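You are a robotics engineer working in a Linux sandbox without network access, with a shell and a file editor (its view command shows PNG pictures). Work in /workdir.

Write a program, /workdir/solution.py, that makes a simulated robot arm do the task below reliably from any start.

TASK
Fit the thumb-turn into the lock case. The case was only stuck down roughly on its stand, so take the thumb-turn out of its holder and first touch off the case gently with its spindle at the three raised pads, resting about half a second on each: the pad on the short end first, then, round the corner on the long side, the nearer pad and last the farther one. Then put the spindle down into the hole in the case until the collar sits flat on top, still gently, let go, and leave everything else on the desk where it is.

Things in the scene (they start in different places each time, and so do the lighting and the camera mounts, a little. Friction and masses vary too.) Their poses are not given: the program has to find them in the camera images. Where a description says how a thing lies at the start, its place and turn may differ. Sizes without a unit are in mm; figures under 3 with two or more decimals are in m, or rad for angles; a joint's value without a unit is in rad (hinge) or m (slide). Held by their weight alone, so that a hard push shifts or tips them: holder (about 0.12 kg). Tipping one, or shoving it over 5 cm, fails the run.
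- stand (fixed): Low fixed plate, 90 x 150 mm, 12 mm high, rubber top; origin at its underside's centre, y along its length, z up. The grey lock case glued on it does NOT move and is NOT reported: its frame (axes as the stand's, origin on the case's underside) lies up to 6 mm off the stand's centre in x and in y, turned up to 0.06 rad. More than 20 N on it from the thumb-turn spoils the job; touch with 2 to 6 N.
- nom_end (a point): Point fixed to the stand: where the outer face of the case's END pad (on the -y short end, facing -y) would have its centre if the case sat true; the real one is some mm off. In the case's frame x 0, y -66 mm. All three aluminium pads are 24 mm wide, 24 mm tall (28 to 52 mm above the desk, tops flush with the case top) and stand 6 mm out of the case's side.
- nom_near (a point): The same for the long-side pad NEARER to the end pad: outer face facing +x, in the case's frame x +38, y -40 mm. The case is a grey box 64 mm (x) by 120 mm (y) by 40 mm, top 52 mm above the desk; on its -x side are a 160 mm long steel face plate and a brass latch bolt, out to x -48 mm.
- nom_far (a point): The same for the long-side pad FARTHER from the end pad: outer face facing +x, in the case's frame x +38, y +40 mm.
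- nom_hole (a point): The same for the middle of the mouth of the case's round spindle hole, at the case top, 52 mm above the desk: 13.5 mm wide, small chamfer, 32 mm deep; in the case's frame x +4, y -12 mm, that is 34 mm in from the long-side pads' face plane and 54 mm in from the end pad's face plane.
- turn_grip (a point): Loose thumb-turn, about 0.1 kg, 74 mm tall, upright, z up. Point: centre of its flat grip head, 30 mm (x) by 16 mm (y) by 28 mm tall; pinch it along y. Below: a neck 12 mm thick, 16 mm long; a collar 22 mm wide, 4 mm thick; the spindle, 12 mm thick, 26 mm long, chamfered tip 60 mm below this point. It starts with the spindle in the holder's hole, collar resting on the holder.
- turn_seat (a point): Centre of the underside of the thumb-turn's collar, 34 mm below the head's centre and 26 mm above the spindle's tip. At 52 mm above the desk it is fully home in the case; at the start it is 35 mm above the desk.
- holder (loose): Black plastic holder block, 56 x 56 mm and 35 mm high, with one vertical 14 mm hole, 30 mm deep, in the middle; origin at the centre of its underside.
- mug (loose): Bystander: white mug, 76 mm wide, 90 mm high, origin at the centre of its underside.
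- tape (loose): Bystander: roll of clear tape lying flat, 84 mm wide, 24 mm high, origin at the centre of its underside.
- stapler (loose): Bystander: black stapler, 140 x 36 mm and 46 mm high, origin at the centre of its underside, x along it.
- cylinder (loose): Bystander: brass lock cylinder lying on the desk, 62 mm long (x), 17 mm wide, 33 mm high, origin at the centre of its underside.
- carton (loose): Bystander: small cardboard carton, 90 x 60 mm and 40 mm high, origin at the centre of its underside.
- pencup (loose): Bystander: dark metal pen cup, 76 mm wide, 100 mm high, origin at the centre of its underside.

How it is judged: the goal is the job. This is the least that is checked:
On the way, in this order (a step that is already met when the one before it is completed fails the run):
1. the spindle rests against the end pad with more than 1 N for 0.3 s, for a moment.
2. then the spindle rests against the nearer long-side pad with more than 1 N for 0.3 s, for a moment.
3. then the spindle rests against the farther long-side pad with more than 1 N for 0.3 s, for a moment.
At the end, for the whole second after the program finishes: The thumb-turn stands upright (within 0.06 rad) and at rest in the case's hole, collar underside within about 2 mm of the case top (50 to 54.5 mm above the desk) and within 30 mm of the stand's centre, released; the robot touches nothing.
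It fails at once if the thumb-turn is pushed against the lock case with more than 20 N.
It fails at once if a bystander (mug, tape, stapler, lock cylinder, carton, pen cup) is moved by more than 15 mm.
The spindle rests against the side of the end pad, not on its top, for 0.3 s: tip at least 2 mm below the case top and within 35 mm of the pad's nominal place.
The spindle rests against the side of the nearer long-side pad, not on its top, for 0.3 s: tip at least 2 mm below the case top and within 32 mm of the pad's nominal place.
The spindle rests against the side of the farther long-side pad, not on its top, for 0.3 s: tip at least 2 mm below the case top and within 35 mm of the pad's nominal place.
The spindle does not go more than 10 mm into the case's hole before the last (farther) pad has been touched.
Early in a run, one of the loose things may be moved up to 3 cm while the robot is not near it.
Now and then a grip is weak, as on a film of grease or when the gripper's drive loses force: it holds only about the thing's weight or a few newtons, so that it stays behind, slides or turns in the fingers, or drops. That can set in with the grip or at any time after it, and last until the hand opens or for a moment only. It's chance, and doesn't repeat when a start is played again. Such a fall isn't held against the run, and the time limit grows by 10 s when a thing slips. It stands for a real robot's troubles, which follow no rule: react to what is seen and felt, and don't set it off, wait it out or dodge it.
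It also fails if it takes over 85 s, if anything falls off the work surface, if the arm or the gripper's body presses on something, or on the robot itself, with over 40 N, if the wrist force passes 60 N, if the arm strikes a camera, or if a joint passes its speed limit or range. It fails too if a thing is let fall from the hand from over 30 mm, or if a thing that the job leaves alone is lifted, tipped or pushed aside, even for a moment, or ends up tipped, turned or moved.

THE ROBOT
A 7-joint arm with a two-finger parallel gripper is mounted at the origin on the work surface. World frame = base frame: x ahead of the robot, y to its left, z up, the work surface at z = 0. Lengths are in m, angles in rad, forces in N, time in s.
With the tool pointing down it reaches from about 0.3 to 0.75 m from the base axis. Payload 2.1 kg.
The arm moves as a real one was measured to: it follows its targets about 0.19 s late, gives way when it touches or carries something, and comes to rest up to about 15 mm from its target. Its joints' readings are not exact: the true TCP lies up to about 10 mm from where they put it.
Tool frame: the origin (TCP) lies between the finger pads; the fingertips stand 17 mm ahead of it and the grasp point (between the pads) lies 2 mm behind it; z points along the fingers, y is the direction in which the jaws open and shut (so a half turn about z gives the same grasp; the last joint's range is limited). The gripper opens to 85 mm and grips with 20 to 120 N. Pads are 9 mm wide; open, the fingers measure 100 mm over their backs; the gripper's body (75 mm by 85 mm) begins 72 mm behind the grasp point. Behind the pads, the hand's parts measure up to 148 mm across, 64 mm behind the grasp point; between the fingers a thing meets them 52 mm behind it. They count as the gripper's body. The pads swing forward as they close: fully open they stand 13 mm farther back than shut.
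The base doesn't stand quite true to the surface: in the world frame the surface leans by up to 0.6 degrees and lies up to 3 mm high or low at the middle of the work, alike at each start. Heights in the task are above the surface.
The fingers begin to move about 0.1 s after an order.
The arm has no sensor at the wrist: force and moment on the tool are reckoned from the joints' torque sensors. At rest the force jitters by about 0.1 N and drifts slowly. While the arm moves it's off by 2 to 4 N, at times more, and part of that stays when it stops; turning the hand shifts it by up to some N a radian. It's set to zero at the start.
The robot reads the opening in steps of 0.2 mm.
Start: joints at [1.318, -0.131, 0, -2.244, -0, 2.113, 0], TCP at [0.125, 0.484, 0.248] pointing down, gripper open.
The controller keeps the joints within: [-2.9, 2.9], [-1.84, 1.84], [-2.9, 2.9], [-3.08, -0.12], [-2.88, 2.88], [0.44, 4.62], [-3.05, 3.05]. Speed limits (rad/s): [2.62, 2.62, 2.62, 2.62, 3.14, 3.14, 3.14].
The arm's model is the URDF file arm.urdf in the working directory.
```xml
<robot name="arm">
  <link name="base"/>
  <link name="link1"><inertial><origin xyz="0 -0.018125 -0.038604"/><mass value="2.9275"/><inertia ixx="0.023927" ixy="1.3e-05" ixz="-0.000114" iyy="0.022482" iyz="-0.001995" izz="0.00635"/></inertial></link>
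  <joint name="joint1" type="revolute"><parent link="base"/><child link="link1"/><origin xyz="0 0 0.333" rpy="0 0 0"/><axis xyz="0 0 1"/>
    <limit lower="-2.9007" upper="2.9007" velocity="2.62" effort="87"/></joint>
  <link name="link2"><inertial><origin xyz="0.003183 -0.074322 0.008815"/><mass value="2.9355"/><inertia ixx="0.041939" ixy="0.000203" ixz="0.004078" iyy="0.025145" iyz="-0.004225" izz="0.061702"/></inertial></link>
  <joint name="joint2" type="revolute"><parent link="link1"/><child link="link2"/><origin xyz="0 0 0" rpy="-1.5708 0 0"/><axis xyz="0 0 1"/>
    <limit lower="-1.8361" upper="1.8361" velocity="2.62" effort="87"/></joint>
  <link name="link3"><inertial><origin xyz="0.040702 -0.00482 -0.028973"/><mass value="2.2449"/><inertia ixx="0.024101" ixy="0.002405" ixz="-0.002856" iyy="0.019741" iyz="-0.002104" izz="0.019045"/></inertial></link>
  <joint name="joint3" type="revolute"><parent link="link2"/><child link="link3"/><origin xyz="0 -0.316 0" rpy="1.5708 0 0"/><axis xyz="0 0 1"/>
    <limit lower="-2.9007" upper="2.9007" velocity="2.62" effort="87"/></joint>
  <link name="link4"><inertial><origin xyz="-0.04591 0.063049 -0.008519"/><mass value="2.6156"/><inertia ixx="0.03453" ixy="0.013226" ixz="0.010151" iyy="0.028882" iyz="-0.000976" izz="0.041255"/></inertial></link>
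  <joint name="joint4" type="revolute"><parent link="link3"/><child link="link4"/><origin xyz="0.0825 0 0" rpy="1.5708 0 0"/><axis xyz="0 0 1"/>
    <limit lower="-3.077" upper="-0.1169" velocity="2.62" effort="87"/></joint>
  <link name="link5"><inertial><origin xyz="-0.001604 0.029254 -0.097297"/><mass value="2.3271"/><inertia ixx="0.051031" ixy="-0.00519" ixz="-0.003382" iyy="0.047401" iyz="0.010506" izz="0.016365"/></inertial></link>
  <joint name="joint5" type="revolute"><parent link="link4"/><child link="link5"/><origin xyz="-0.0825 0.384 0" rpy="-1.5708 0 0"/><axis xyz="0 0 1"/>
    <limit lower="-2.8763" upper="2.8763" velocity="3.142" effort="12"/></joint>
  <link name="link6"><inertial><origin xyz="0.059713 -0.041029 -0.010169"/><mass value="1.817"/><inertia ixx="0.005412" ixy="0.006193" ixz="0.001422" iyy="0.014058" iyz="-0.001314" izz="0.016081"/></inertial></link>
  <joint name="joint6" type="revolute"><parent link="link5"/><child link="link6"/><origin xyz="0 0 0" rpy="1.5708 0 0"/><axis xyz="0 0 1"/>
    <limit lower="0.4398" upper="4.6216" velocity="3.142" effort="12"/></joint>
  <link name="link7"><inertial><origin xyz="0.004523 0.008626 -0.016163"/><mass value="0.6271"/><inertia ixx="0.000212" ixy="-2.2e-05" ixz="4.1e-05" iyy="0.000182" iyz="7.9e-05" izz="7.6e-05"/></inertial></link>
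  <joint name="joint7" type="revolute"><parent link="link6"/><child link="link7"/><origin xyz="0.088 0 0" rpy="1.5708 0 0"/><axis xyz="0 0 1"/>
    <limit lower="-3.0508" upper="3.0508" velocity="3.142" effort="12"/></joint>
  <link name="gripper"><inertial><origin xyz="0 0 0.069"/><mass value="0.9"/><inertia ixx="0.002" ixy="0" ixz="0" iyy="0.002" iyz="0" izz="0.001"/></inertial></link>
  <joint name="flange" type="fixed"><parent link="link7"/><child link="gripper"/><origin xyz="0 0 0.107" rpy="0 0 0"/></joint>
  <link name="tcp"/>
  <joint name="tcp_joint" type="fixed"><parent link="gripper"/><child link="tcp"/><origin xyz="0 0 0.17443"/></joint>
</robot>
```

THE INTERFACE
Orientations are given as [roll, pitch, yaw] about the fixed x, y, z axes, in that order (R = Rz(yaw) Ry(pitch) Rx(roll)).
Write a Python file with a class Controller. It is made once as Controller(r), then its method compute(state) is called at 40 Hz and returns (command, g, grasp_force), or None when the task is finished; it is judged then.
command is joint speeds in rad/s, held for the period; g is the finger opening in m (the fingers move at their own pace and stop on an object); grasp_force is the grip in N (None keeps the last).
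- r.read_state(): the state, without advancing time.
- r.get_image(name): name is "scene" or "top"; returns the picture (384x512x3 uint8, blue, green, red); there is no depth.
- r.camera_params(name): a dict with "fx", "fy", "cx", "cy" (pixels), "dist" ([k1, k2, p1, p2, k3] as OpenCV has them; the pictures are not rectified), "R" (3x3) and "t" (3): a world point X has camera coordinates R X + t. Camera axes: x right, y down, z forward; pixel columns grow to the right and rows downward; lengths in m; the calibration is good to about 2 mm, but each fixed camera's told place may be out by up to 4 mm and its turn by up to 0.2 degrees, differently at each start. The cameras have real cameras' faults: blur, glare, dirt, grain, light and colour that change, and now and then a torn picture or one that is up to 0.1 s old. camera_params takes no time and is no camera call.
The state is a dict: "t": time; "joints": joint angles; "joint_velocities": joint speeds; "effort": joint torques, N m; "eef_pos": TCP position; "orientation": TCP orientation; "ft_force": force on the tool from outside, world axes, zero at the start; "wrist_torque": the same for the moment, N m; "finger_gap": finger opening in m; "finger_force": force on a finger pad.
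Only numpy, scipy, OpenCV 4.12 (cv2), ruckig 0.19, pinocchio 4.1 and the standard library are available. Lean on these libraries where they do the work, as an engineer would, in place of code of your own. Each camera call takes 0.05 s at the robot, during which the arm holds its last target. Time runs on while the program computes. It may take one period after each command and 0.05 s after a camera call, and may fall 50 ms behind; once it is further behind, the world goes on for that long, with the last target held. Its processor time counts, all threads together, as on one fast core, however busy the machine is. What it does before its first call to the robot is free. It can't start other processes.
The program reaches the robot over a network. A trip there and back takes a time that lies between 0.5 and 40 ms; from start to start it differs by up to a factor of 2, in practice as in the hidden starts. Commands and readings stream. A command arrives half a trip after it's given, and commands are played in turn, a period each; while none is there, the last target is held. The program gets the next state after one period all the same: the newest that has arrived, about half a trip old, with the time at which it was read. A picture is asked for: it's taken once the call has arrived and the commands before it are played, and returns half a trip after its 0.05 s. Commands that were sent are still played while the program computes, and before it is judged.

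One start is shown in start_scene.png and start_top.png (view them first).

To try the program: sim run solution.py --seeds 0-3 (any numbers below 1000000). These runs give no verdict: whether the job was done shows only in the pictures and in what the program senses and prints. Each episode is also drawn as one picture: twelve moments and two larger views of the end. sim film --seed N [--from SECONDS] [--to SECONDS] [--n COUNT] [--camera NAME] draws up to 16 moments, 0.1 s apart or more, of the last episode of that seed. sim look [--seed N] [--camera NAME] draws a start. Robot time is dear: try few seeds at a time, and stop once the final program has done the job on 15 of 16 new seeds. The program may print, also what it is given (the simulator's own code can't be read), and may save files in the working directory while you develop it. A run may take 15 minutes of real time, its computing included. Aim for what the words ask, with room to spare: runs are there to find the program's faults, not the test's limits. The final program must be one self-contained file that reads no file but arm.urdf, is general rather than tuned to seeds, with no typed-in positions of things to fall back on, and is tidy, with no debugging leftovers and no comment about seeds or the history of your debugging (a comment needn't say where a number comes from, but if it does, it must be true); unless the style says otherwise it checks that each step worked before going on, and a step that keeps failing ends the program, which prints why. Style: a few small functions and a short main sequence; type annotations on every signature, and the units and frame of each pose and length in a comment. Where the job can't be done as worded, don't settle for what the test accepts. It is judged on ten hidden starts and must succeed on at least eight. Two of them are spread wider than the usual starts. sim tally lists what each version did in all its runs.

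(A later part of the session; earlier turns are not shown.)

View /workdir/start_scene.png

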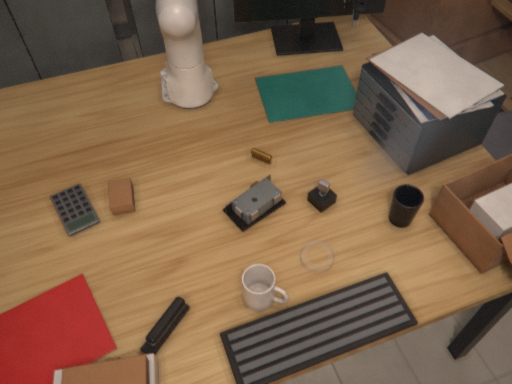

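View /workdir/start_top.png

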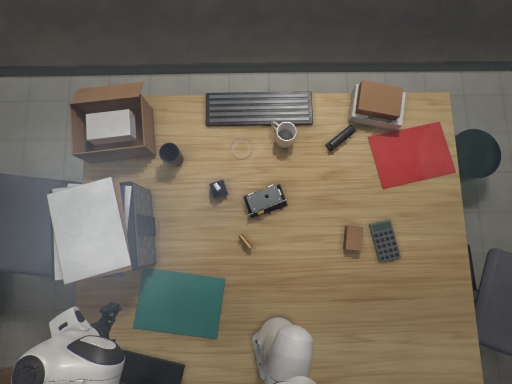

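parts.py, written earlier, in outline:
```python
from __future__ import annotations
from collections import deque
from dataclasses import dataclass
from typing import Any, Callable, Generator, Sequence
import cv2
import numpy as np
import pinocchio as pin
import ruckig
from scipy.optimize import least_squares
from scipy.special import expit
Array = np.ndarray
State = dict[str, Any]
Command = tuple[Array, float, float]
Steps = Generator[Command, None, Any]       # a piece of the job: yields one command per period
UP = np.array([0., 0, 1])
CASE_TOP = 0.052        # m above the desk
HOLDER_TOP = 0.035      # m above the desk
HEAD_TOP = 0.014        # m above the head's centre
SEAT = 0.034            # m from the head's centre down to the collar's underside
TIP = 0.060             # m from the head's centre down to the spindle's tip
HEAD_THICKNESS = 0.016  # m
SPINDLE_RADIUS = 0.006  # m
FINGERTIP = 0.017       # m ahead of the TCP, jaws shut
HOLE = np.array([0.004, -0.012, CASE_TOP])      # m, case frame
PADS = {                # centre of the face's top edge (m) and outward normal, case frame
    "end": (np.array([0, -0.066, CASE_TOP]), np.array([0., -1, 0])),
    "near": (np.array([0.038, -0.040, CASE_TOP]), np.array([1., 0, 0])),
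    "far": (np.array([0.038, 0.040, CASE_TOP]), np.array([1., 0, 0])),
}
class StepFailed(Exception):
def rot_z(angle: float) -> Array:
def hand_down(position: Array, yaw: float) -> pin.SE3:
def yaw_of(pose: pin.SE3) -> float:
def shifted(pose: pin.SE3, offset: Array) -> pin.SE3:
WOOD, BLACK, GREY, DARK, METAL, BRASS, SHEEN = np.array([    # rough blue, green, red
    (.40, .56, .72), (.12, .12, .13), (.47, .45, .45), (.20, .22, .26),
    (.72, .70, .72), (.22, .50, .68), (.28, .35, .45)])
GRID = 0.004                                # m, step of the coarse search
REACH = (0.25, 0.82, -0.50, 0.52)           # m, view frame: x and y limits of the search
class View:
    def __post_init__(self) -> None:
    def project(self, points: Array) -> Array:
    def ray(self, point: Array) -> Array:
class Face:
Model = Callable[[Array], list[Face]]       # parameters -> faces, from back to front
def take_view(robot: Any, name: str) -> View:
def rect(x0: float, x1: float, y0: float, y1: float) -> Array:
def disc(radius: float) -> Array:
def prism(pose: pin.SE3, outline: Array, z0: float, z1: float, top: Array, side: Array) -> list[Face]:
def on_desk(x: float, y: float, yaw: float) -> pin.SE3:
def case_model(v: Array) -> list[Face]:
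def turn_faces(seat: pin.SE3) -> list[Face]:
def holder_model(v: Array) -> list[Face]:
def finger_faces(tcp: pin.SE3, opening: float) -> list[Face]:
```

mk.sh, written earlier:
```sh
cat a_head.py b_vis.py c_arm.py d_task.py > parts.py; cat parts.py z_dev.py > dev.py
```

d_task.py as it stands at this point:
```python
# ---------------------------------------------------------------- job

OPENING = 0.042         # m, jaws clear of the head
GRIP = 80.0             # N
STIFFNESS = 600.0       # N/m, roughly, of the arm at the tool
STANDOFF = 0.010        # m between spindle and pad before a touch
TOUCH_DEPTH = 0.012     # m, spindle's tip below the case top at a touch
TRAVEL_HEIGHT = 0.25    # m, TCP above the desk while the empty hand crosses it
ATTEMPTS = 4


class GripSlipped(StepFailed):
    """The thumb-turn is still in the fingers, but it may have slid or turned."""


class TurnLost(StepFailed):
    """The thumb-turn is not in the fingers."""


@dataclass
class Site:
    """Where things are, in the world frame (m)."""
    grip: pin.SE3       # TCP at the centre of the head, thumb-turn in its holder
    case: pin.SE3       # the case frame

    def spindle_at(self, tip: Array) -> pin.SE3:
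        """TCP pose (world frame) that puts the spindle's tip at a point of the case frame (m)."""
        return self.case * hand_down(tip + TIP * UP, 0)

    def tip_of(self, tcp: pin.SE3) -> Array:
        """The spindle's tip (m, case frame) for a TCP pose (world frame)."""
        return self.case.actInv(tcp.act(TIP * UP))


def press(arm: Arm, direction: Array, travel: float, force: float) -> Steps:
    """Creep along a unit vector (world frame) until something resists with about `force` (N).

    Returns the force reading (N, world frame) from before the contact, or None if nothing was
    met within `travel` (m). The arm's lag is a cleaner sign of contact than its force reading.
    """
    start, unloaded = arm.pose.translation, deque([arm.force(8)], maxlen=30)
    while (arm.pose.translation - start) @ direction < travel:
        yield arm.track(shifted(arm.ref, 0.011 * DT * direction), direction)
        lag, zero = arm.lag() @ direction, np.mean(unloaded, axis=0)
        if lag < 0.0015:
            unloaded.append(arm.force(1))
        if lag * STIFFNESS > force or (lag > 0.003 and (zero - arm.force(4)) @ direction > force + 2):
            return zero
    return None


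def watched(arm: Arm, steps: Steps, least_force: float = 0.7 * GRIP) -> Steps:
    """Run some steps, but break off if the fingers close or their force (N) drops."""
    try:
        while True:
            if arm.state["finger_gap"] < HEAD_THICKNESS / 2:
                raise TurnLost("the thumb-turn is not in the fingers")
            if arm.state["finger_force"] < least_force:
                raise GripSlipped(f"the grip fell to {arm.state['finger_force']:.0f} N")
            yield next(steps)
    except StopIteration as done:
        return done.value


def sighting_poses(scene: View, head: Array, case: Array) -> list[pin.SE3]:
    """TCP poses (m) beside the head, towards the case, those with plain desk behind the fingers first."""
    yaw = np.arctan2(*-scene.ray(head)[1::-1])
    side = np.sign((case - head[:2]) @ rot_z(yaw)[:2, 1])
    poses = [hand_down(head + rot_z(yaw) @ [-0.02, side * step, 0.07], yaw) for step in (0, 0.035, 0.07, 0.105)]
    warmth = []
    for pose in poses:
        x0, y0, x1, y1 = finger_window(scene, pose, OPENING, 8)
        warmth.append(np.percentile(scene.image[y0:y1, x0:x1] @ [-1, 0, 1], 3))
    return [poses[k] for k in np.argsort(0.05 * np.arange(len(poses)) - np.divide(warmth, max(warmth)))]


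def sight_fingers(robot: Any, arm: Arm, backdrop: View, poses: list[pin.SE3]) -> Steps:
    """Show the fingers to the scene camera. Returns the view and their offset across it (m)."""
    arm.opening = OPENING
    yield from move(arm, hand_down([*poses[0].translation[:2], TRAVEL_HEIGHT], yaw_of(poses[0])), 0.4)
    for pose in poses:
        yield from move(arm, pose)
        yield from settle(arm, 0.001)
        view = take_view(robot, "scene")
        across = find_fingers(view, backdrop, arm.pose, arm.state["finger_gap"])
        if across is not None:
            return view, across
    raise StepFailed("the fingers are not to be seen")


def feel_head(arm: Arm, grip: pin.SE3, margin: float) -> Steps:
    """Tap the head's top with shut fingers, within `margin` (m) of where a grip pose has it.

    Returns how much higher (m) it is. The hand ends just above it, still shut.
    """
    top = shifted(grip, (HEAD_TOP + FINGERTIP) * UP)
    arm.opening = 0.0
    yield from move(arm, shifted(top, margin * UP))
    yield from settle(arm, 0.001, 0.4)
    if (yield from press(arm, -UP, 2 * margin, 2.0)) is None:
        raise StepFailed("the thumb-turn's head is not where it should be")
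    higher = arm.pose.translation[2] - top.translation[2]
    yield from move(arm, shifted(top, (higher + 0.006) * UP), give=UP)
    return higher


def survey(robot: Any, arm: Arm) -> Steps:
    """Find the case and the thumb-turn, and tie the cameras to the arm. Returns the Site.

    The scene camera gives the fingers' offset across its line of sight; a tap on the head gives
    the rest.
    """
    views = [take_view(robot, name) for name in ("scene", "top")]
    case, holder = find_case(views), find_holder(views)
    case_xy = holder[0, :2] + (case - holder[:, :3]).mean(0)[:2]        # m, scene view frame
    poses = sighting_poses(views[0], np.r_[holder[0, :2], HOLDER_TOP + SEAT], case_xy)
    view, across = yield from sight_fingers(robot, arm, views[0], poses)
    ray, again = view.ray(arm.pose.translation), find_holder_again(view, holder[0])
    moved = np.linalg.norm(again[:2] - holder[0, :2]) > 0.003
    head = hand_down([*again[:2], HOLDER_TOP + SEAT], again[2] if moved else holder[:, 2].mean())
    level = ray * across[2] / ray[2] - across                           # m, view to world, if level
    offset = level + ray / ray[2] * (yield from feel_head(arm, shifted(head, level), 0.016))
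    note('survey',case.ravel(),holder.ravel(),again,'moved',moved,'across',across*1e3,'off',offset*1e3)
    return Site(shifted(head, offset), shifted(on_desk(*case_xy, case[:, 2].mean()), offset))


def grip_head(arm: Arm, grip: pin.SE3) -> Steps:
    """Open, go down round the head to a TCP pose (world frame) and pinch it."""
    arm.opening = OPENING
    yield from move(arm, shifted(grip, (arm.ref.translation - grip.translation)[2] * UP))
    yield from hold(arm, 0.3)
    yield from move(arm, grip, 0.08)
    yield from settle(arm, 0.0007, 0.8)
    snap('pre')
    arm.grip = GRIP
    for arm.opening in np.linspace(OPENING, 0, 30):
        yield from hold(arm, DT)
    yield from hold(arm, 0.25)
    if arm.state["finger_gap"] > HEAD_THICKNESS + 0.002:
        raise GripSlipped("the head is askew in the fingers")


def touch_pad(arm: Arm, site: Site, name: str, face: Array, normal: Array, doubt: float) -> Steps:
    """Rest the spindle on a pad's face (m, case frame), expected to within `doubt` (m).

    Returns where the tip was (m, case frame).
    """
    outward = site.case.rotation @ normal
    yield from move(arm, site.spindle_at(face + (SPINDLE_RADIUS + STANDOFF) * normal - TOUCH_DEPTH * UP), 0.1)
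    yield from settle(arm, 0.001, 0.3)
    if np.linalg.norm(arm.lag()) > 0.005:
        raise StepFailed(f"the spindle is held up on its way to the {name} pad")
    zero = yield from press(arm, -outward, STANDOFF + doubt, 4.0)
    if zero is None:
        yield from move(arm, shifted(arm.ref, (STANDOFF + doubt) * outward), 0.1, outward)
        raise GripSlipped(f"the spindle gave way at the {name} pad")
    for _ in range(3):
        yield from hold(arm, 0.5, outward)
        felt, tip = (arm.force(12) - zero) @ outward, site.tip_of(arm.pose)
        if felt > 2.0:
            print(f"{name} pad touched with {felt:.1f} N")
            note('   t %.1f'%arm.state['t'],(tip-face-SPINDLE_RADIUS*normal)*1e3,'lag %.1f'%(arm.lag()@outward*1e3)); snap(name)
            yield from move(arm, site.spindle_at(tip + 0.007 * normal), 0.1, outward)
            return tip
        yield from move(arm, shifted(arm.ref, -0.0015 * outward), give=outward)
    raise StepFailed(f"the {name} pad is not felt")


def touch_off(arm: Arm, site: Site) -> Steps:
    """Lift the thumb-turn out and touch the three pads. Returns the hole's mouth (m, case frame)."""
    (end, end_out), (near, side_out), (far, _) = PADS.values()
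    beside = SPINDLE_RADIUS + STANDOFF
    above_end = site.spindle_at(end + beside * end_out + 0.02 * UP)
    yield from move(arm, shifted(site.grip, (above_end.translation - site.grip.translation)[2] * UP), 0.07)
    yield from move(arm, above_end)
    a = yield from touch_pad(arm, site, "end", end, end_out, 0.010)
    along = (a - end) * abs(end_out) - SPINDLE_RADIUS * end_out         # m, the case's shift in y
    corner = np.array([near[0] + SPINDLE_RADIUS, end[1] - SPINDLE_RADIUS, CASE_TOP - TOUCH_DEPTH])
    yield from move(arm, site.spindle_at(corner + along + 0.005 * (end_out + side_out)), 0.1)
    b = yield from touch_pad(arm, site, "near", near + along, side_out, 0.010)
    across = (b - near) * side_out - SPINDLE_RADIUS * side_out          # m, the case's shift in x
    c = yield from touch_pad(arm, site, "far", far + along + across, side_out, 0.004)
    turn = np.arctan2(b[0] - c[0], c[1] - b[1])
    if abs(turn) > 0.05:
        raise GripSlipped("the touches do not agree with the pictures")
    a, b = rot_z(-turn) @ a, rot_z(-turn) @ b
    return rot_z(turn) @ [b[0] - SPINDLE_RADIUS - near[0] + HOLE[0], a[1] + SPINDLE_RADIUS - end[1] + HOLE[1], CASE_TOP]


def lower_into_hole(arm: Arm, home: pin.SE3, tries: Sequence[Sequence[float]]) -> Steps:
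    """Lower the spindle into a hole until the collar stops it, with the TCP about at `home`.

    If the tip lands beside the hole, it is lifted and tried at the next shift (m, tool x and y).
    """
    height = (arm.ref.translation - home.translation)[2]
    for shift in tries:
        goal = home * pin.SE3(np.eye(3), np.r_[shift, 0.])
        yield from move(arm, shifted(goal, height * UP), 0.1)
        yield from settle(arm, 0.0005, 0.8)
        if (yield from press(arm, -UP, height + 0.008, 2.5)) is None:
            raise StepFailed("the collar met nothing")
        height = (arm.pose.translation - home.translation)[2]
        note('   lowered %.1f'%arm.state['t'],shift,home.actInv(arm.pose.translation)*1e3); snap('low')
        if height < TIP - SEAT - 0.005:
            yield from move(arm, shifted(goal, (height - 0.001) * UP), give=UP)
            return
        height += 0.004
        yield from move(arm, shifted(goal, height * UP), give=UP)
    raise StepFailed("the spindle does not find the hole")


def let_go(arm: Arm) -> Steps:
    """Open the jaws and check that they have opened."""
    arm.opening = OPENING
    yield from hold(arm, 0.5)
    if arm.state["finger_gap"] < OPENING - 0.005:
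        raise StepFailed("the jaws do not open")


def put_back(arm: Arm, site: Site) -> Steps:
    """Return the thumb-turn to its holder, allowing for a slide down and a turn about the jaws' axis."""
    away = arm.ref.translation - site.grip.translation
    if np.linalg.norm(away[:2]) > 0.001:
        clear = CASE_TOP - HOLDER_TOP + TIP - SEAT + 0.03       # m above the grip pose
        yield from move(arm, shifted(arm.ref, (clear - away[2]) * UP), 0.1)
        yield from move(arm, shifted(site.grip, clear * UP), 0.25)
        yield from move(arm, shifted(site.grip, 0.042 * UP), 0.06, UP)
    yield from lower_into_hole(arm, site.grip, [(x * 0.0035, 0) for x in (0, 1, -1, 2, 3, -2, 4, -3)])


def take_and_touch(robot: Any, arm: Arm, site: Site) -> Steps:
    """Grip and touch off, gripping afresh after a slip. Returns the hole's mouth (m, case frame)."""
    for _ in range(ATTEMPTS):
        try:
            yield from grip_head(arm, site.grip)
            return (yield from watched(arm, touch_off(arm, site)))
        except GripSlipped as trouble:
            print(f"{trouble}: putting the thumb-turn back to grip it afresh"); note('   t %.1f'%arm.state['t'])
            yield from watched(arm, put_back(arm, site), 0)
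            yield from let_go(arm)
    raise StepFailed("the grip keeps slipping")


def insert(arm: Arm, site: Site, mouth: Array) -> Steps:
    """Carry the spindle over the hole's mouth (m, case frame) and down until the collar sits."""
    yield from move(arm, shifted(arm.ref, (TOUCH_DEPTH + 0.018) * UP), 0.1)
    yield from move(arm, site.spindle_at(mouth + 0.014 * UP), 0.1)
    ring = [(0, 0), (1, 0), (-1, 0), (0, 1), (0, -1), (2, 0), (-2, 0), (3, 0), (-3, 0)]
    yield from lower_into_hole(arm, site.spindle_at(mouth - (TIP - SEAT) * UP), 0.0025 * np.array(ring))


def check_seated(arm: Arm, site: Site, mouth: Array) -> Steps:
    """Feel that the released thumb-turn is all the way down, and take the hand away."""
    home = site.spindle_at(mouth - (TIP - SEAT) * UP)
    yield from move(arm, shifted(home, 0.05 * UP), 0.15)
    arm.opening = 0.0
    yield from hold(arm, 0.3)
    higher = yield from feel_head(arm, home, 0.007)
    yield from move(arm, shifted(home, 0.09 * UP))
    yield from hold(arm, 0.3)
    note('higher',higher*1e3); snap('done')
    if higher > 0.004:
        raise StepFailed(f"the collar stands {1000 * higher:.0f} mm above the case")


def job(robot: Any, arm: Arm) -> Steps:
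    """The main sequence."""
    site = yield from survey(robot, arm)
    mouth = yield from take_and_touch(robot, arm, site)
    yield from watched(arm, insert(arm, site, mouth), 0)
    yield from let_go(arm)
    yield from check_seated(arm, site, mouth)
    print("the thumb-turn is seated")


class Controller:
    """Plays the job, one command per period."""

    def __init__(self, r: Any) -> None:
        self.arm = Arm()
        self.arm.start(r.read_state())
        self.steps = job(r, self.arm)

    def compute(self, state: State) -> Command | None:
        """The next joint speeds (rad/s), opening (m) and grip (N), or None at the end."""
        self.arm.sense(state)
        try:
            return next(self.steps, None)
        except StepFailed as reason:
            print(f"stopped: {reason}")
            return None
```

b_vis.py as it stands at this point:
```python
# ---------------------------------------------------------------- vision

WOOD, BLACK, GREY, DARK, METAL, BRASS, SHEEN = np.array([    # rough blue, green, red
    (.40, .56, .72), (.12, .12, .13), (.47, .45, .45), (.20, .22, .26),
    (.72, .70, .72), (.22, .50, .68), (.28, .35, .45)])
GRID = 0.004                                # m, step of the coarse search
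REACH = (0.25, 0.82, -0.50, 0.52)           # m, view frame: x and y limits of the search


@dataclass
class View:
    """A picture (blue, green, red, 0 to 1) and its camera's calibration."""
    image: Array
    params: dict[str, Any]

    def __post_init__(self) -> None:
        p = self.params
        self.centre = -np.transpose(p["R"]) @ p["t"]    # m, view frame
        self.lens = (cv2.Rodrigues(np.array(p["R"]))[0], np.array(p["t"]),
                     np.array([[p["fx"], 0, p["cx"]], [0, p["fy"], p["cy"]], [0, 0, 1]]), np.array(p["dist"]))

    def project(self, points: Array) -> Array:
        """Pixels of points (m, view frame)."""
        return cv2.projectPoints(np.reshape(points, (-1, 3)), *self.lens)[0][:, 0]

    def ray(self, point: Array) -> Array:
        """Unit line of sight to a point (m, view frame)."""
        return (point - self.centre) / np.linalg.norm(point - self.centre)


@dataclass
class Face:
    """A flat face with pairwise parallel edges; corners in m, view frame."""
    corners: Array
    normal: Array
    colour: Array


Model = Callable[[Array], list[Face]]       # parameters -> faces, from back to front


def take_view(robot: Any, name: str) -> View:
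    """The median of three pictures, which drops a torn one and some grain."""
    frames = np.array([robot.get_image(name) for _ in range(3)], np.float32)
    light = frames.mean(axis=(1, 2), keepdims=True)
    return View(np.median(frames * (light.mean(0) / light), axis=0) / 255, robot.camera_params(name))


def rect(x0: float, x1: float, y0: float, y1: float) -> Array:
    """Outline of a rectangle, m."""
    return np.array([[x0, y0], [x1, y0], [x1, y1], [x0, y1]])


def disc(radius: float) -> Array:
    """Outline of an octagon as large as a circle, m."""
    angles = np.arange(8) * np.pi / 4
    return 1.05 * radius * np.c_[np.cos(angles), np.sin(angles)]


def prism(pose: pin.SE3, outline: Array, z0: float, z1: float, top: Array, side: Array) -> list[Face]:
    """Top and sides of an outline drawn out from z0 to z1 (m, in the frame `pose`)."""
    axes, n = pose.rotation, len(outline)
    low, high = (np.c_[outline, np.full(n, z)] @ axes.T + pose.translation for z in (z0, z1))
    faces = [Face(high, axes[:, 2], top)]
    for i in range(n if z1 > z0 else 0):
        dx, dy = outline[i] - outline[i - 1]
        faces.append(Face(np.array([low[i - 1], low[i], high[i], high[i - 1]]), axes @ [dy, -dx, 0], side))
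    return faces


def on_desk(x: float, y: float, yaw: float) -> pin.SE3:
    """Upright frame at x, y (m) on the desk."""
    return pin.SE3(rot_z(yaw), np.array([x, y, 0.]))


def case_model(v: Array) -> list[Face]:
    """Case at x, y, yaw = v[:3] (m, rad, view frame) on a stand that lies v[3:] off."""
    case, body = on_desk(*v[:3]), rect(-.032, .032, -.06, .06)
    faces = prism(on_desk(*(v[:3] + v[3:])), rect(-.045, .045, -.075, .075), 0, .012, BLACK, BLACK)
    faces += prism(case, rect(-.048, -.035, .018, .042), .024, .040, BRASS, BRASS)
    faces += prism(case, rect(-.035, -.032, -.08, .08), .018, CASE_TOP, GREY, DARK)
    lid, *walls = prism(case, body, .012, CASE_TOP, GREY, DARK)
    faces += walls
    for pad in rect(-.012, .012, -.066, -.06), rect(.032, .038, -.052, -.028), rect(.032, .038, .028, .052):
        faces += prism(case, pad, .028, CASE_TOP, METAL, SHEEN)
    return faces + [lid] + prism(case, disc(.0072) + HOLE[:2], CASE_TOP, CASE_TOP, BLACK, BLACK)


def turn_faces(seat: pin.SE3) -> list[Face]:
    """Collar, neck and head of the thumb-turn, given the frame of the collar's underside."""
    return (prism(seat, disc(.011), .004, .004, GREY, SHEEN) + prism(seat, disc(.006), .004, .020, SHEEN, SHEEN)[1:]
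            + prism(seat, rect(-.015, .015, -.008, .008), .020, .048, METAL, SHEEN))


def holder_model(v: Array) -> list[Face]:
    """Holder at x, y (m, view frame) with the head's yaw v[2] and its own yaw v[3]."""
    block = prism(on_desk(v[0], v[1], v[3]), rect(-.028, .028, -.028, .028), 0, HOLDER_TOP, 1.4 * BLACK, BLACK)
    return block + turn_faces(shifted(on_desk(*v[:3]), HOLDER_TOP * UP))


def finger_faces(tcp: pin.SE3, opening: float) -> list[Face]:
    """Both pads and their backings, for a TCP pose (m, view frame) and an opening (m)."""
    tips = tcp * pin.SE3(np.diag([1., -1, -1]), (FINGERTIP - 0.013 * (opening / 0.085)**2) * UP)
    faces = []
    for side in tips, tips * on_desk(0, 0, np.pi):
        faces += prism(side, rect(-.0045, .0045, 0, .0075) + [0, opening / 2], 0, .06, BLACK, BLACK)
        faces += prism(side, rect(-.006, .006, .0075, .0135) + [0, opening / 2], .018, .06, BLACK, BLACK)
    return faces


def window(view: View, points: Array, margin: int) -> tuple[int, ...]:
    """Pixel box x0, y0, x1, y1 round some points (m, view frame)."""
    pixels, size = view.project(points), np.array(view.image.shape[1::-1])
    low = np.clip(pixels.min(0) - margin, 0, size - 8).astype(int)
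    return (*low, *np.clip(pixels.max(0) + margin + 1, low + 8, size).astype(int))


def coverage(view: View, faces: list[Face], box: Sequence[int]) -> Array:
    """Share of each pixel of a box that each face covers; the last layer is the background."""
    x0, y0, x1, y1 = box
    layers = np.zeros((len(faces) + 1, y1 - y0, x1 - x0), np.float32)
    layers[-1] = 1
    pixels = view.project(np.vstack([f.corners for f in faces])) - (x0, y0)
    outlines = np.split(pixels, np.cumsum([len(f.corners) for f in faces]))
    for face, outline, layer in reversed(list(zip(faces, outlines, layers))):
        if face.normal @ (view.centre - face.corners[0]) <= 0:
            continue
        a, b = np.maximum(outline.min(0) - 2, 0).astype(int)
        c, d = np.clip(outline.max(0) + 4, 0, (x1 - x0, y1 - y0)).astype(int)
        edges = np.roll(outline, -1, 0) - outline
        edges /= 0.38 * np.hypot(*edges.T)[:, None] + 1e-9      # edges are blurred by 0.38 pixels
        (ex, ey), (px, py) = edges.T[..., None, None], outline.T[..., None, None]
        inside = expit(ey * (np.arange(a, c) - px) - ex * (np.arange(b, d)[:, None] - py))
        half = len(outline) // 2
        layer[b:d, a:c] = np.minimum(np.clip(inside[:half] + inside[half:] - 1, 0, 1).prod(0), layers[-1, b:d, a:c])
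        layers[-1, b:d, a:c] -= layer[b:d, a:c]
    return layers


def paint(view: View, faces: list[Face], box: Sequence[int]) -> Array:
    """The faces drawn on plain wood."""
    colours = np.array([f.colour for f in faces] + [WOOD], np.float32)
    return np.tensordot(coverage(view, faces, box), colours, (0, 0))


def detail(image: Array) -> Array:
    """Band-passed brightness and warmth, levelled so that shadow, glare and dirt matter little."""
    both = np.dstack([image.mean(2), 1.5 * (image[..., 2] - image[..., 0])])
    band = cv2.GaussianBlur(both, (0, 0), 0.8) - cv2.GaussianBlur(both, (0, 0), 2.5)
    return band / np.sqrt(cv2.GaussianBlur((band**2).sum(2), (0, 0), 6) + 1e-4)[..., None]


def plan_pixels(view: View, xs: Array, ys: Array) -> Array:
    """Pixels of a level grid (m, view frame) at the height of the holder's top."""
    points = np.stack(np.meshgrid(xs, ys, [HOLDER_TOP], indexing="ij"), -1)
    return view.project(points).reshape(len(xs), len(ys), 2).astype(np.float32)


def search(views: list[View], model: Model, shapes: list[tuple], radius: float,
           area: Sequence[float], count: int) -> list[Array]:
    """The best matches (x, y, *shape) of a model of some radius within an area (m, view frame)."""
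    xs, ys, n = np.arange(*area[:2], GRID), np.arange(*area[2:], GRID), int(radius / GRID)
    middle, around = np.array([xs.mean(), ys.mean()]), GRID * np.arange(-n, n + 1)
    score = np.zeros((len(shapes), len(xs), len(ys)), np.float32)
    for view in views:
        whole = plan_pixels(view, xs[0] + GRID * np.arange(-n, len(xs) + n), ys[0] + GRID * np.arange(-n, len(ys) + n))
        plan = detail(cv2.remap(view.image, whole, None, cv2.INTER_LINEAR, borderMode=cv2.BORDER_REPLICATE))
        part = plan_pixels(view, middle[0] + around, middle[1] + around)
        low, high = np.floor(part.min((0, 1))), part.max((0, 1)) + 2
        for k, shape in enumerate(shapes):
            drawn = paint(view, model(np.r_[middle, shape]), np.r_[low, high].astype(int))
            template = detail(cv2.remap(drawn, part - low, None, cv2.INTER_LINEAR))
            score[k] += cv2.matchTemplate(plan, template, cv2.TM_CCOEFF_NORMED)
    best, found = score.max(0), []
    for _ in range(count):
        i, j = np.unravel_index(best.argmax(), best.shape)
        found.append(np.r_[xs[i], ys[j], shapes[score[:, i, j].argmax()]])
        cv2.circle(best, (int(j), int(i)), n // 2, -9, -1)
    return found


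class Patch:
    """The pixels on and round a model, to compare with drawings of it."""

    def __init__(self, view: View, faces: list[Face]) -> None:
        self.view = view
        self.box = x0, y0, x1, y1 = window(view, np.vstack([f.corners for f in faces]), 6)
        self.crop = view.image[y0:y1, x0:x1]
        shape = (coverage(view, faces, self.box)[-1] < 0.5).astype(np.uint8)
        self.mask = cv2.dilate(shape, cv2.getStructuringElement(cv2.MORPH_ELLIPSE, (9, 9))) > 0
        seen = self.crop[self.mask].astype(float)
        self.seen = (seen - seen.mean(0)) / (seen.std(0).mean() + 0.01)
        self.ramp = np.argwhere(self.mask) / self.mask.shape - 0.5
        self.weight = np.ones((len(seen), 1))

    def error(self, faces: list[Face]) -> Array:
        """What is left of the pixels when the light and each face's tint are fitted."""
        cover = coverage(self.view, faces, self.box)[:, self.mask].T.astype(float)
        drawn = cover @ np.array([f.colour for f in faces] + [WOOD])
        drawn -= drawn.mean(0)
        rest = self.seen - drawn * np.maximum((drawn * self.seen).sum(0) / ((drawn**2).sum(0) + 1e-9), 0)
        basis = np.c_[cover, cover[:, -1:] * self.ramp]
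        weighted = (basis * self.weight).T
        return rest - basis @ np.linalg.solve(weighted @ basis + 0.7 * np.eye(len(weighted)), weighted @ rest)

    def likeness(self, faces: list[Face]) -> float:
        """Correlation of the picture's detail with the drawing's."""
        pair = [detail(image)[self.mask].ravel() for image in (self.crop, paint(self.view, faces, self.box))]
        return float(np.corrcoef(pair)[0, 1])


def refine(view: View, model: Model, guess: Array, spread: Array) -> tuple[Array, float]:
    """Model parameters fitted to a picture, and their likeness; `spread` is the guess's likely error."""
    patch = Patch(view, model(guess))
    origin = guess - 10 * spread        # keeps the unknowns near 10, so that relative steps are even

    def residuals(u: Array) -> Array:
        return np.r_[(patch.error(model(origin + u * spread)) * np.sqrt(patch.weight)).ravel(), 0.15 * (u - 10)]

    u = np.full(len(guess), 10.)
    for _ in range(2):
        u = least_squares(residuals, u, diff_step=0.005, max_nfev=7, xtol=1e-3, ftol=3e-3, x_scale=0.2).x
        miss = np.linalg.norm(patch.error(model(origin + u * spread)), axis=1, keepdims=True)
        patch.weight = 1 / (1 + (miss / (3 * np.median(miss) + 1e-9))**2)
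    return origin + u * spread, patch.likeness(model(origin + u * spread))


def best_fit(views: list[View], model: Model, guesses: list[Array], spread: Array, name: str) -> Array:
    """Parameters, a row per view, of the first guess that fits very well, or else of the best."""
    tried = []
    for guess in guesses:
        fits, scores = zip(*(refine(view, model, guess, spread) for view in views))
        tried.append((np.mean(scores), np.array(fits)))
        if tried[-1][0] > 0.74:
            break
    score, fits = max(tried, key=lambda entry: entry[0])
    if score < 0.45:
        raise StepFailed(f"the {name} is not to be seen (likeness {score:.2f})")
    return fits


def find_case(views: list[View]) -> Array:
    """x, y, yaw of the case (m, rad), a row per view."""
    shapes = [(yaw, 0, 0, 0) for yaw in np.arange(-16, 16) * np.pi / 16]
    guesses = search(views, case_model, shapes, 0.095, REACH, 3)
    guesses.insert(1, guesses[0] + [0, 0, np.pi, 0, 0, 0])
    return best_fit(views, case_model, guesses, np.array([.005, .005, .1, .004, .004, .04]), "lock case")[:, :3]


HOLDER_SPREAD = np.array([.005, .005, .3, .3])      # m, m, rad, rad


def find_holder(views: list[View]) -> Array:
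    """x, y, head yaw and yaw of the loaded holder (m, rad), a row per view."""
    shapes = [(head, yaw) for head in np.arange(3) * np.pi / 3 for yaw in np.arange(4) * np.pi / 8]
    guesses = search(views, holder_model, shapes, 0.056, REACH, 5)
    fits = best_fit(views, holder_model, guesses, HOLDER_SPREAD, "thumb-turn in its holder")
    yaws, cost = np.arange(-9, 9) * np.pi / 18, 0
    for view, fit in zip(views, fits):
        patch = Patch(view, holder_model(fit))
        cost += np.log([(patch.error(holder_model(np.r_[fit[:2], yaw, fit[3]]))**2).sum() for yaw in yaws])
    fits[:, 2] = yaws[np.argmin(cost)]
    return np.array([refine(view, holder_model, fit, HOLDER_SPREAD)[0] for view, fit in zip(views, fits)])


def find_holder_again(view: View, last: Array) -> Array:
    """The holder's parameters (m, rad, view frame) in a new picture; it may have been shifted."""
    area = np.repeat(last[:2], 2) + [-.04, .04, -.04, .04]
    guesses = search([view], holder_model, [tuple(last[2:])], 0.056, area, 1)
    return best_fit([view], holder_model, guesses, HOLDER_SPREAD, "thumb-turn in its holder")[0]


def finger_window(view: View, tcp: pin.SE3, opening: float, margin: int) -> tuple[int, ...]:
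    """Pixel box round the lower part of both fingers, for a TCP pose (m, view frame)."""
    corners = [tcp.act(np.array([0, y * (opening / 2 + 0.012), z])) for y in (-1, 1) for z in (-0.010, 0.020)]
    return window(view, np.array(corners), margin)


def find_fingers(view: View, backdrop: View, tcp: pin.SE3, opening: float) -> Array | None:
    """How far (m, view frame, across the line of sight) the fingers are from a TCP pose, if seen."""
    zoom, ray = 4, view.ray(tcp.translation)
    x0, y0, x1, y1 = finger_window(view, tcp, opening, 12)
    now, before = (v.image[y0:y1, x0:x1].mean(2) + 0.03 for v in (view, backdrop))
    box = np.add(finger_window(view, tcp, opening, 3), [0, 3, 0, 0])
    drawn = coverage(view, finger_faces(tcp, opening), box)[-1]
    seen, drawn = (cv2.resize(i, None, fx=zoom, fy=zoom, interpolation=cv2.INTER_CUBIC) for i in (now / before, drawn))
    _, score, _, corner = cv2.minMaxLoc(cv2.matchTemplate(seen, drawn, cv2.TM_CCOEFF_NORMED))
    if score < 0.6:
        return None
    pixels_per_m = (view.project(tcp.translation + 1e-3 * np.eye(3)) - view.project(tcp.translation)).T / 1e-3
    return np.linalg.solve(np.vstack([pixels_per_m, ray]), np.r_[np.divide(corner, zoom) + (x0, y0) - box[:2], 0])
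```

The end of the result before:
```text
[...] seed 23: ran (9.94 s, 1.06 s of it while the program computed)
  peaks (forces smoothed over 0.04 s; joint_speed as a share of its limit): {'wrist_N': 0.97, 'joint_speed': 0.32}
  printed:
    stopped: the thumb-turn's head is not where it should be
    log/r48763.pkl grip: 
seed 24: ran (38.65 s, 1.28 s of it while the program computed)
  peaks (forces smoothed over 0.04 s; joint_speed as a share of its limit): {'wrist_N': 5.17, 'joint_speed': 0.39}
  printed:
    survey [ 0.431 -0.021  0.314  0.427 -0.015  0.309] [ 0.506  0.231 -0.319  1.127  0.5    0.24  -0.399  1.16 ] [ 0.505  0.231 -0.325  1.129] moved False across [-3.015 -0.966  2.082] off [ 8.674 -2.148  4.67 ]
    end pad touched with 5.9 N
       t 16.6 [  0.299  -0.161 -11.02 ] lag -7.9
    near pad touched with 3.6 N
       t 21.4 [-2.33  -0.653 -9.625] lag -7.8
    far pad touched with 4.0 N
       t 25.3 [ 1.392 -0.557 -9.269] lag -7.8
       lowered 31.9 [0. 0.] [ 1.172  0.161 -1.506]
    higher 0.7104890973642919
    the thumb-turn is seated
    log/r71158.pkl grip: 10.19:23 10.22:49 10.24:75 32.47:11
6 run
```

```bash
cd /workdir; ls -t pics | grep film | head -8; cat > v3.py <<'E'
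import pickle,sys;from parts import *
d=pickle.load(open(sys.argv[1],'rb'))
ims=[cv2.resize(v[1],None,fx=1.25,fy=1.25) for v in d['views']]
cv2.imwrite('pics/v.png',np.hstack(ims))
V=[View(v[1].astype(np.float32)/255,d['cams'][v[0]]) for v in d['views']]
print(find_case(V[:2]));h=find_holder(V[:2]);print(h,find_holder_again(V[2],h[0]));print(d['log'][-1]['eef_pos'])
E
python v3.py log/r48763.pkl; sim film --seed 23 --from 0 --to 10 --n 12
```

View /workdir/pics/v.png

```text
film_32_24.png
film_32_23.png
film_32_22.png
film_32_21.png
film_32_20.png
film_32_6.png
film_26_12.png
film_26_11.png
[[0.48031645 0.02882273 0.56199276]
 [0.48234591 0.02292327 0.56042217]]
[[ 0.41280579  0.27829342 -0.43977915  1.21923069]
 [ 0.41519727  0.27340921 -0.50053343  1.21888647]] [ 0.41283861  0.27831594 -0.43749983  1.21694219]
[0.39467931 0.27801923 0.08398847]
picture: /workdir/pics/part_0_23.png
```

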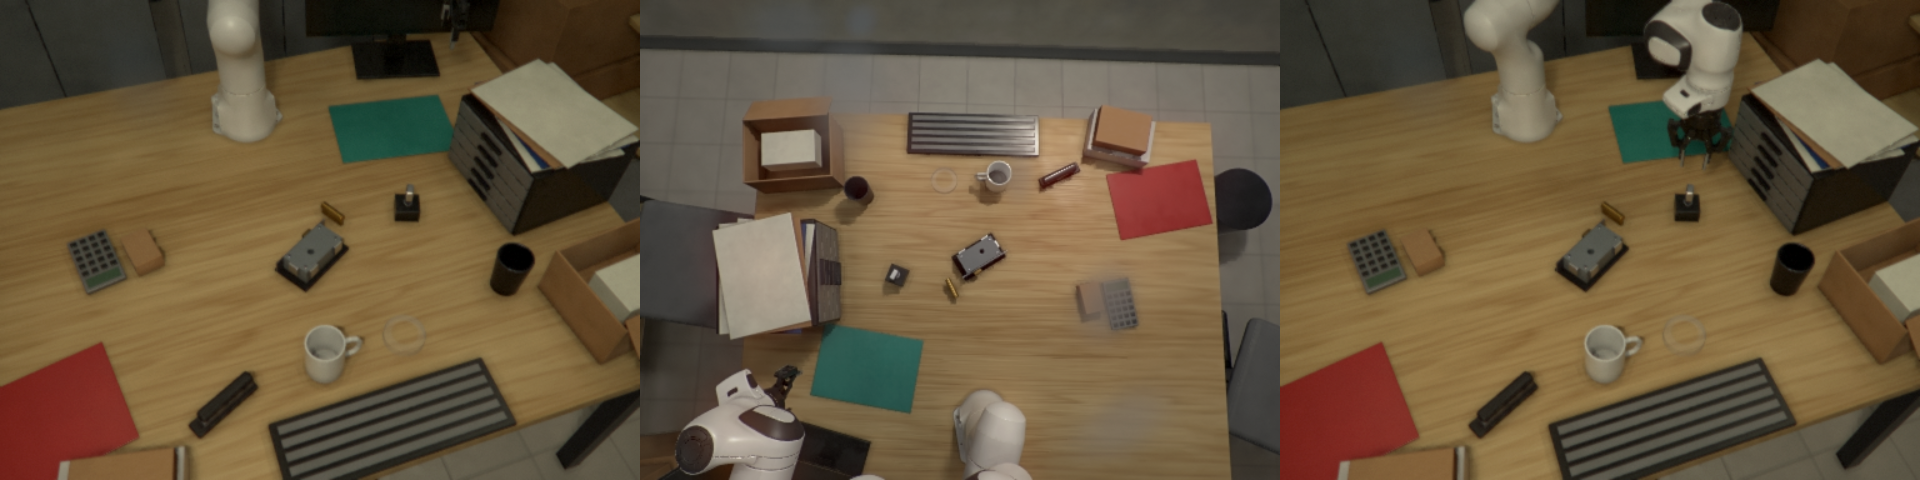

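```bash
cd /workdir; python - <<'E'
s=open('d_task.py').read()
i=s.index('def sighting_poses'); j=s.index('def feel_head')
s=s[:i]+'''def sighting_pose(scene: View, head: Array, ahead: float = -0.02, aside: float = 0.0) -> pin.SE3:
    """TCP pose above the head (m, view frame), facing the camera; `ahead` (m) is towards it."""
    yaw = np.arctan2(*-scene.ray(head)[1::-1])
    return hand_down(head + rot_z(yaw) @ [ahead, aside, 0.07], yaw)


def sight_fingers(robot: Any, arm: Arm, scene: View, head: Array, case_xy: Array) -> Steps:
    """Show the fingers to the scene camera against bare desk, on the case's side of the head.

    Returns their offset (m, view frame) from the readings across the line of sight, and that line.
    """
    warmth, side = scene.image @ [-1, 0, 1], np.sign(case_xy[1] - head[1])

    def merit(pose: pin.SE3) -> float:
        x0, y0, x1, y1 = finger_window(scene, pose, OPENING, 8)
        bare = np.percentile(warmth[y0:y1, x0:x1], 3) / np.percentile(warmth, 70)
        return min(bare, 0.8) - 2 * np.linalg.norm(pose.translation - head)

    poses = [sighting_pose(scene, head, ahead, side * aside)
             for ahead in (-0.02, 0.02, 0.06, 0.10) for aside in (0, 0.04, 0.08, 0.12)]
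    poses.sort(key=merit, reverse=True)
    arm.opening = OPENING
    yield from move(arm, shifted(poses[0], (TRAVEL_HEIGHT - poses[0].translation[2]) * UP), 0.4)
    for pose in poses[:4]:
        yield from move(arm, pose)
        yield from settle(arm, 0.001)
        across = find_fingers(take_view(robot, "scene"), scene, arm.pose, arm.state["finger_gap"])
        if across is not None:
            return across, scene.ray(arm.pose.translation)
    raise StepFailed("the fingers are not to be seen")


'''+s[j:]
s=s.replace('''    poses = sighting_poses(views[0], np.r_[holder[0, :2], HOLDER_TOP + SEAT], case_xy)
    view, across = yield from sight_fingers(robot, arm, views[0], poses)
    ray, again = view.ray(arm.pose.translation), find_holder_again(view, holder[0])
''','''    first_seen = np.r_[holder[0, :2], HOLDER_TOP + SEAT]
    across, ray = yield from sight_fingers(robot, arm, views[0], first_seen, case_xy)
    yield from move(arm, sighting_pose(views[0], first_seen))
    yield from hold(arm, 0.25)
    again = find_holder_again(take_view(robot, "scene"), holder[0])
''')
s=s.replace('''        if (yield from press(arm, -UP, height + 0.008, 2.5)) is None:
            raise StepFailed("the collar met nothing")
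''','''        yield from press(arm, -UP, height + 0.004, 2.5)     # a weak grip slides on once the collar sits
''')
s=s.replace('near + along, side_out, 0.010','near + along, side_out, 0.012')
i=s.index('def job'); j=s.index('class Controller')
s=s[:i]+'''def job(robot: Any, arm: Arm) -> Steps:
    """The main sequence."""
    lookout = arm.ref       # the start pose, where the arm hides nothing from the cameras
    for _ in range(2):
        site = yield from survey(robot, arm)
        try:
            mouth = yield from take_and_touch(robot, arm, site)
            yield from watched(arm, insert(arm, site, mouth), 0)
        except TurnLost as trouble:
            print(f"{trouble}: looking for it again"); note('   t %.1f'%arm.state['t'])
            yield from let_go(arm)
            yield from move(arm, shifted(arm.ref, (TRAVEL_HEIGHT - arm.ref.translation[2]) * UP))
            yield from move(arm, lookout, 0.4)
            yield from hold(arm, 0.3)
            continue
        yield from let_go(arm)
        yield from check_seated(arm, site, mouth)
        print("the thumb-turn is seated")
        return
    raise StepFailed("the thumb-turn keeps getting lost")


'''+s[j:]
open('d_task.py','w').write(s)
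s=open('b_vis.py').read()
s=s.replace("    if score < 0.6:\n","    note('fingers %.2f'%score)\n    if score < 0.7:\n")
open('b_vis.py','w').write(s)
E
sh mk.sh; sim run dev.py --seeds 23,25-33 | grep -v -e drawn -e printed
```

```text
seed 23: ran (43.39 s, 1.19 s of it while the program computed)
  peaks (forces smoothed over 0.04 s; joint_speed as a share of its limit): {'wrist_N': 4.84, 'joint_speed': 0.49}
    fingers 0.63
    fingers 0.67
    fingers 0.65
    fingers 0.72
    survey [0.48  0.029 0.562 0.482 0.023 0.56 ] [ 0.413  0.278 -0.44   1.219  0.415  0.273 -0.501  1.219] [ 0.413  0.278 -0.44   1.218] moved False across [-3.662  5.296  4.984] off [11.86  -8.668  4.621]
    end pad touched with 4.3 N
       t 21.8 [  0.304   3.243 -11.282] lag -7.7
    near pad touched with 3.1 N
       t 26.2 [  2.063  -0.66  -10.517] lag -7.9
    far pad touched with 4.6 N
       t 30.2 [ 1.031 -0.529 -9.934] lag -7.8
       lowered 36.7 [0. 0.] [ 0.875 -0.011 -1.576]
    higher 0.5488576780010856
    the thumb-turn is seated
    log/r48763.pkl grip: 15.07:23 15.09:49 15.12:75 37.24:12
seed 25: ran (39.57 s, 1.19 s of it while the program computed)
  peaks (forces smoothed over 0.04 s; joint_speed as a share of its limit): {'wrist_N': 5.03, 'joint_speed': 0.37}
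    fingers 0.82
    survey [ 0.417 -0.245  0.011  0.415 -0.243  0.024] [0.425 0.143 0.363 0.292 0.422 0.145 0.282 0.258] [0.425 0.143 0.378 0.291] moved False across [-3.209 -1.757  2.177] off [ 9.323 -0.794  4.778]
    end pad touched with 5.7 N
       t 17.4 [  0.195  -5.355 -11.444] lag -7.8
    near pad touched with 3.6 N
       t 22.6 [ -7.094  -0.517 -10.362] lag -7.8
    far pad touched with 3.5 N
       t 26.5 [ 1.367 -0.614 -9.879] lag -7.9
       lowered 33.0 [0. 0.] [ 0.917  0.071 -2.588]
    higher 1.885833825724742
    the thumb-turn is seated
    log/r71771.pkl grip: 10.98:23 11.01:49 11.03:76 33.54:11
seed 26: ran (39.61 s, 1.24 s of it while the program computed)
  peaks (forces smoothed over 0.04 s; joint_speed as a share of its limit): {'wrist_N': 5.1, 'joint_speed': 0.4}
    fingers 0.95
    survey [ 0.47   0.035 -0.242  0.464  0.032 -0.245] [0.577 0.152 0.408 0.622 0.572 0.149 0.375 0.581] [0.578 0.152 0.426 0.608] moved False across [-1.932  4.822  3.399] off [ 7.974 -8.25   4.898]
    end pad touched with 4.7 N
       t 17.5 [ -0.056  -0.217 -12.225] lag -7.8
    near pad touched with 3.4 N
       t 22.2 [-1.754  0.118 -9.629] lag -7.7
    far pad touched with 3.8 N
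       t 26.3 [  0.393   0.171 -10.151] lag -7.7
       lowered 32.9 [0. 0.] [ 1.015 -0.288 -0.911]
    higher 0.2741739040706126
    the thumb-turn is seated
    log/r58197.pkl grip: 11.43:23 11.45:49 11.47:76 33.41:11
seed 27: ran (42.19 s, 1.35 s of it while the program computed)
  peaks (forces smoothed over 0.04 s; joint_speed as a share of its limit): {'wrist_N': 4.63, 'joint_speed': 0.41}
    fingers 0.60
    fingers 0.73
    survey [0.58  0.086 0.185 0.58  0.082 0.194] [0.363 0.242 0.429 0.311 0.362 0.239 0.527 0.338] [0.363 0.242 0.434 0.311] moved False across [-0.001  2.812  0.956] off [ 4.936 -4.723  4.672]
    end pad touched with 2.8 N
       t 20.0 [ -0.162  -1.242 -13.357] lag -7.7
    near pad touched with 3.0 N
       t 24.9 [ -3.851  -0.259 -11.41 ] lag -7.8
    far pad touched with 2.6 N
       t 28.9 [  1.256  -0.489 -11.359] lag -8.0
       lowered 35.5 [0. 0.] [ 0.604 -0.287 -1.276]
    higher 0.469997061762234
    the thumb-turn is seated
    log/r60203.pkl grip: 13.72:23 13.74:49 13.77:75 36.04:11
seed 28: ran (40.18 s, 0.98 s of it while the program computed)
  peaks (forces smoothed over 0.04 s; joint_speed as a share of its limit): {'wrist_N': 4.47, 'joint_speed': 0.31}
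    fingers 0.83
    survey [ 0.61   0.115 -0.099  0.606  0.115 -0.091] [ 0.612  0.349 -0.275 -0.044  0.608  0.349 -0.189 -0.077] [ 0.612  0.349 -0.268 -0.041] moved False across [-2.524  4.246  3.938] off [ 8.731 -8.677  4.817]
    end pad touched with 4.6 N
       t 18.1 [  0.034  -0.208 -12.084] lag -7.8
    near pad touched with 2.6 N
       t 22.9 [ -2.853  -0.047 -11.598] lag -7.6
    far pad touched with 3.8 N
       t 26.9 [  1.283  -0.135 -11.827] lag -7.7
       lowered 33.4 [0. 0.] [ 0.303  0.042 -1.235]
    higher 0.3118675868715448
    the thumb-turn is seated
    log/r71385.pkl grip: 11.72:23 11.75:49 11.78:75 33.98:12
seed 29: ran (42.74 s, 2.44 s of it while the program computed)
  peaks (forces smoothed over 0.04 s; joint_speed as a share of its limit): {'wrist_N': 4.69, 'joint_speed': 0.36}
    fingers 0.95
    survey [ 0.481 -0.037  0.665  0.476 -0.035  0.663] [ 0.6    0.294 -0.011  0.21   0.592  0.298  0.067  0.215] [ 0.6    0.294 -0.024  0.211] moved False across [ 0.726  0.402 -0.344] off [ 2.502 -2.446  4.774]
    end pad touched with 4.6 N
       t 20.1 [  0.571   1.185 -10.8  ] lag -7.7
    near pad touched with 3.9 N
       t 24.9 [ -2.982  -0.704 -10.657] lag -7.9
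    far pad touched with 5.6 N
       t 28.8 [ 1.79  -0.813 -9.995] lag -7.9
       lowered 36.0 [0. 0.] [ 0.984  0.341 -1.724]
    higher 0.6734394071663263
    the thumb-turn is seated
    log/r90419.pkl grip: 13.32:23 13.35:49 13.38:75 36.53:12
seed 30: ran (40.28 s, 1.61 s of it while the program computed)
  peaks (forces smoothed over 0.04 s; joint_speed as a share of its limit): {'wrist_N': 4.64, 'joint_speed': 0.4}
    fingers 0.90
    survey [0.595 0.028 0.132 0.59  0.028 0.125] [0.62  0.195 0.415 0.3   0.613 0.195 0.529 0.318] [0.62  0.195 0.417 0.3  ] moved False across [-2.12   2.163  2.409] off [ 7.014 -5.511  4.906]
    end pad touched with 3.6 N
       t 18.1 [  0.316   0.46  -13.092] lag -7.9
    near pad touched with 2.6 N
       t 22.9 [ -3.188  -0.339 -11.587] lag -7.9
    far pad touched with 4.0 N
       t 26.9 [  1.073  -0.231 -11.507] lag -8.0
       lowered 33.5 [0. 0.] [ 0.522 -0.124 -1.357]
    higher 0.4561372049442236
    the thumb-turn is seated
    log/r71290.pkl grip: 11.88:23 11.90:49 11.93:75 34.08:11
seed 31: ran (42.98 s, 2.84 s of it while the program computed)
  peaks (forces smoothed over 0.04 s; joint_speed as a share of its limit): {'wrist_N': 5.09, 'joint_speed': 0.4}
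    fingers 0.84
    survey [ 0.503 -0.169 -0.351  0.512 -0.167 -0.351] [0.473 0.34  0.435 0.864 0.483 0.341 0.54  0.85 ] [0.474 0.34  0.503 0.872] moved False across [-7.119 -1.321  5.316] off [15.491 -3.763  4.631]
    end pad touched with 3.1 N
       t 20.8 [ -0.264  -5.295 -12.446] lag -7.9
    near pad touched with 3.2 N
       t 25.8 [ -5.081  -0.076 -10.46 ] lag -7.9
    far pad touched with 5.0 N
       t 29.9 [  0.997  -0.301 -10.787] lag -7.7
       lowered 36.3 [0. 0.] [ 0.679  0.006 -2.478]
    higher 1.5717333883062679
    the thumb-turn is seated
    log/r35027.pkl grip: 14.02:23 14.04:49 14.07:75 36.88:11
seed 32: ran (40.33 s, 1.31 s of it while the program computed)
  peaks (forces smoothed over 0.04 s; joint_speed as a share of its limit): {'wrist_N': 4.74, 'joint_speed': 0.3}
    fingers 0.95
    survey [ 0.566 -0.1   -0.061  0.569 -0.093 -0.055] [ 0.512  0.276 -0.237 -0.276  0.514  0.283 -0.255 -0.233] [ 0.512  0.276 -0.243 -0.281] moved False across [-6.57  -1.538  4.921] off [14.767 -2.852  4.652]
    end pad touched with 5.0 N
       t 18.2 [  0.114  -4.021 -13.017] lag -7.7
    near pad touched with 3.6 N
       t 23.1 [ -2.911  -0.237 -11.394] lag -7.9
    far pad touched with 4.3 N
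       t 27.1 [  0.816  -0.067 -11.265] lag -8.0
       lowered 33.6 [0. 0.] [ 0.505 -0.06  -2.241]
    higher 1.225761194129621
    the thumb-turn is seated
    log/r73327.pkl grip: 11.78:23 11.80:49 11.82:75 34.18:12
seed 33: ran (43.46 s, 1.51 s of it while the program computed)
  peaks (forces smoothed over 0.04 s; joint_speed as a share of its limit): {'wrist_N': 4.54, 'joint_speed': 0.4}
    fingers 0.92
    survey [ 0.609 -0.089 -0.077  0.609 -0.091 -0.069] [0.572 0.257 0.258 0.089 0.572 0.256 0.27  0.154] [0.571 0.257 0.252 0.092] moved False across [-3.167  1.253  2.903] off [ 8.715 -4.954  4.747]
    the grip fell to 2 N: putting the thumb-turn back to grip it afresh
       t 11.9
       lowered 12.6 (0.0, 0) [ 0.21  -0.003  3.756]
    end pad touched with 5.7 N
       t 21.3 [  0.248  -3.217 -12.958] lag -7.8
    near pad touched with 4.5 N
       t 26.2 [ -3.547  -0.221 -11.712] lag -7.8
    far pad touched with 3.7 N
       t 30.2 [  0.703  -0.253 -11.762] lag -7.6
       lowered 36.8 [0. 0.] [ 0.484 -0.15  -0.75 ]
    higher 1.177820540117308
    the thumb-turn is seated
    log/r61411.pkl grip: 11.53:23 11.55:49 11.57:75 11.80:24 11.82:7 14.85:24 14.88:50 14.90:77 37.36:9
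10 run
```

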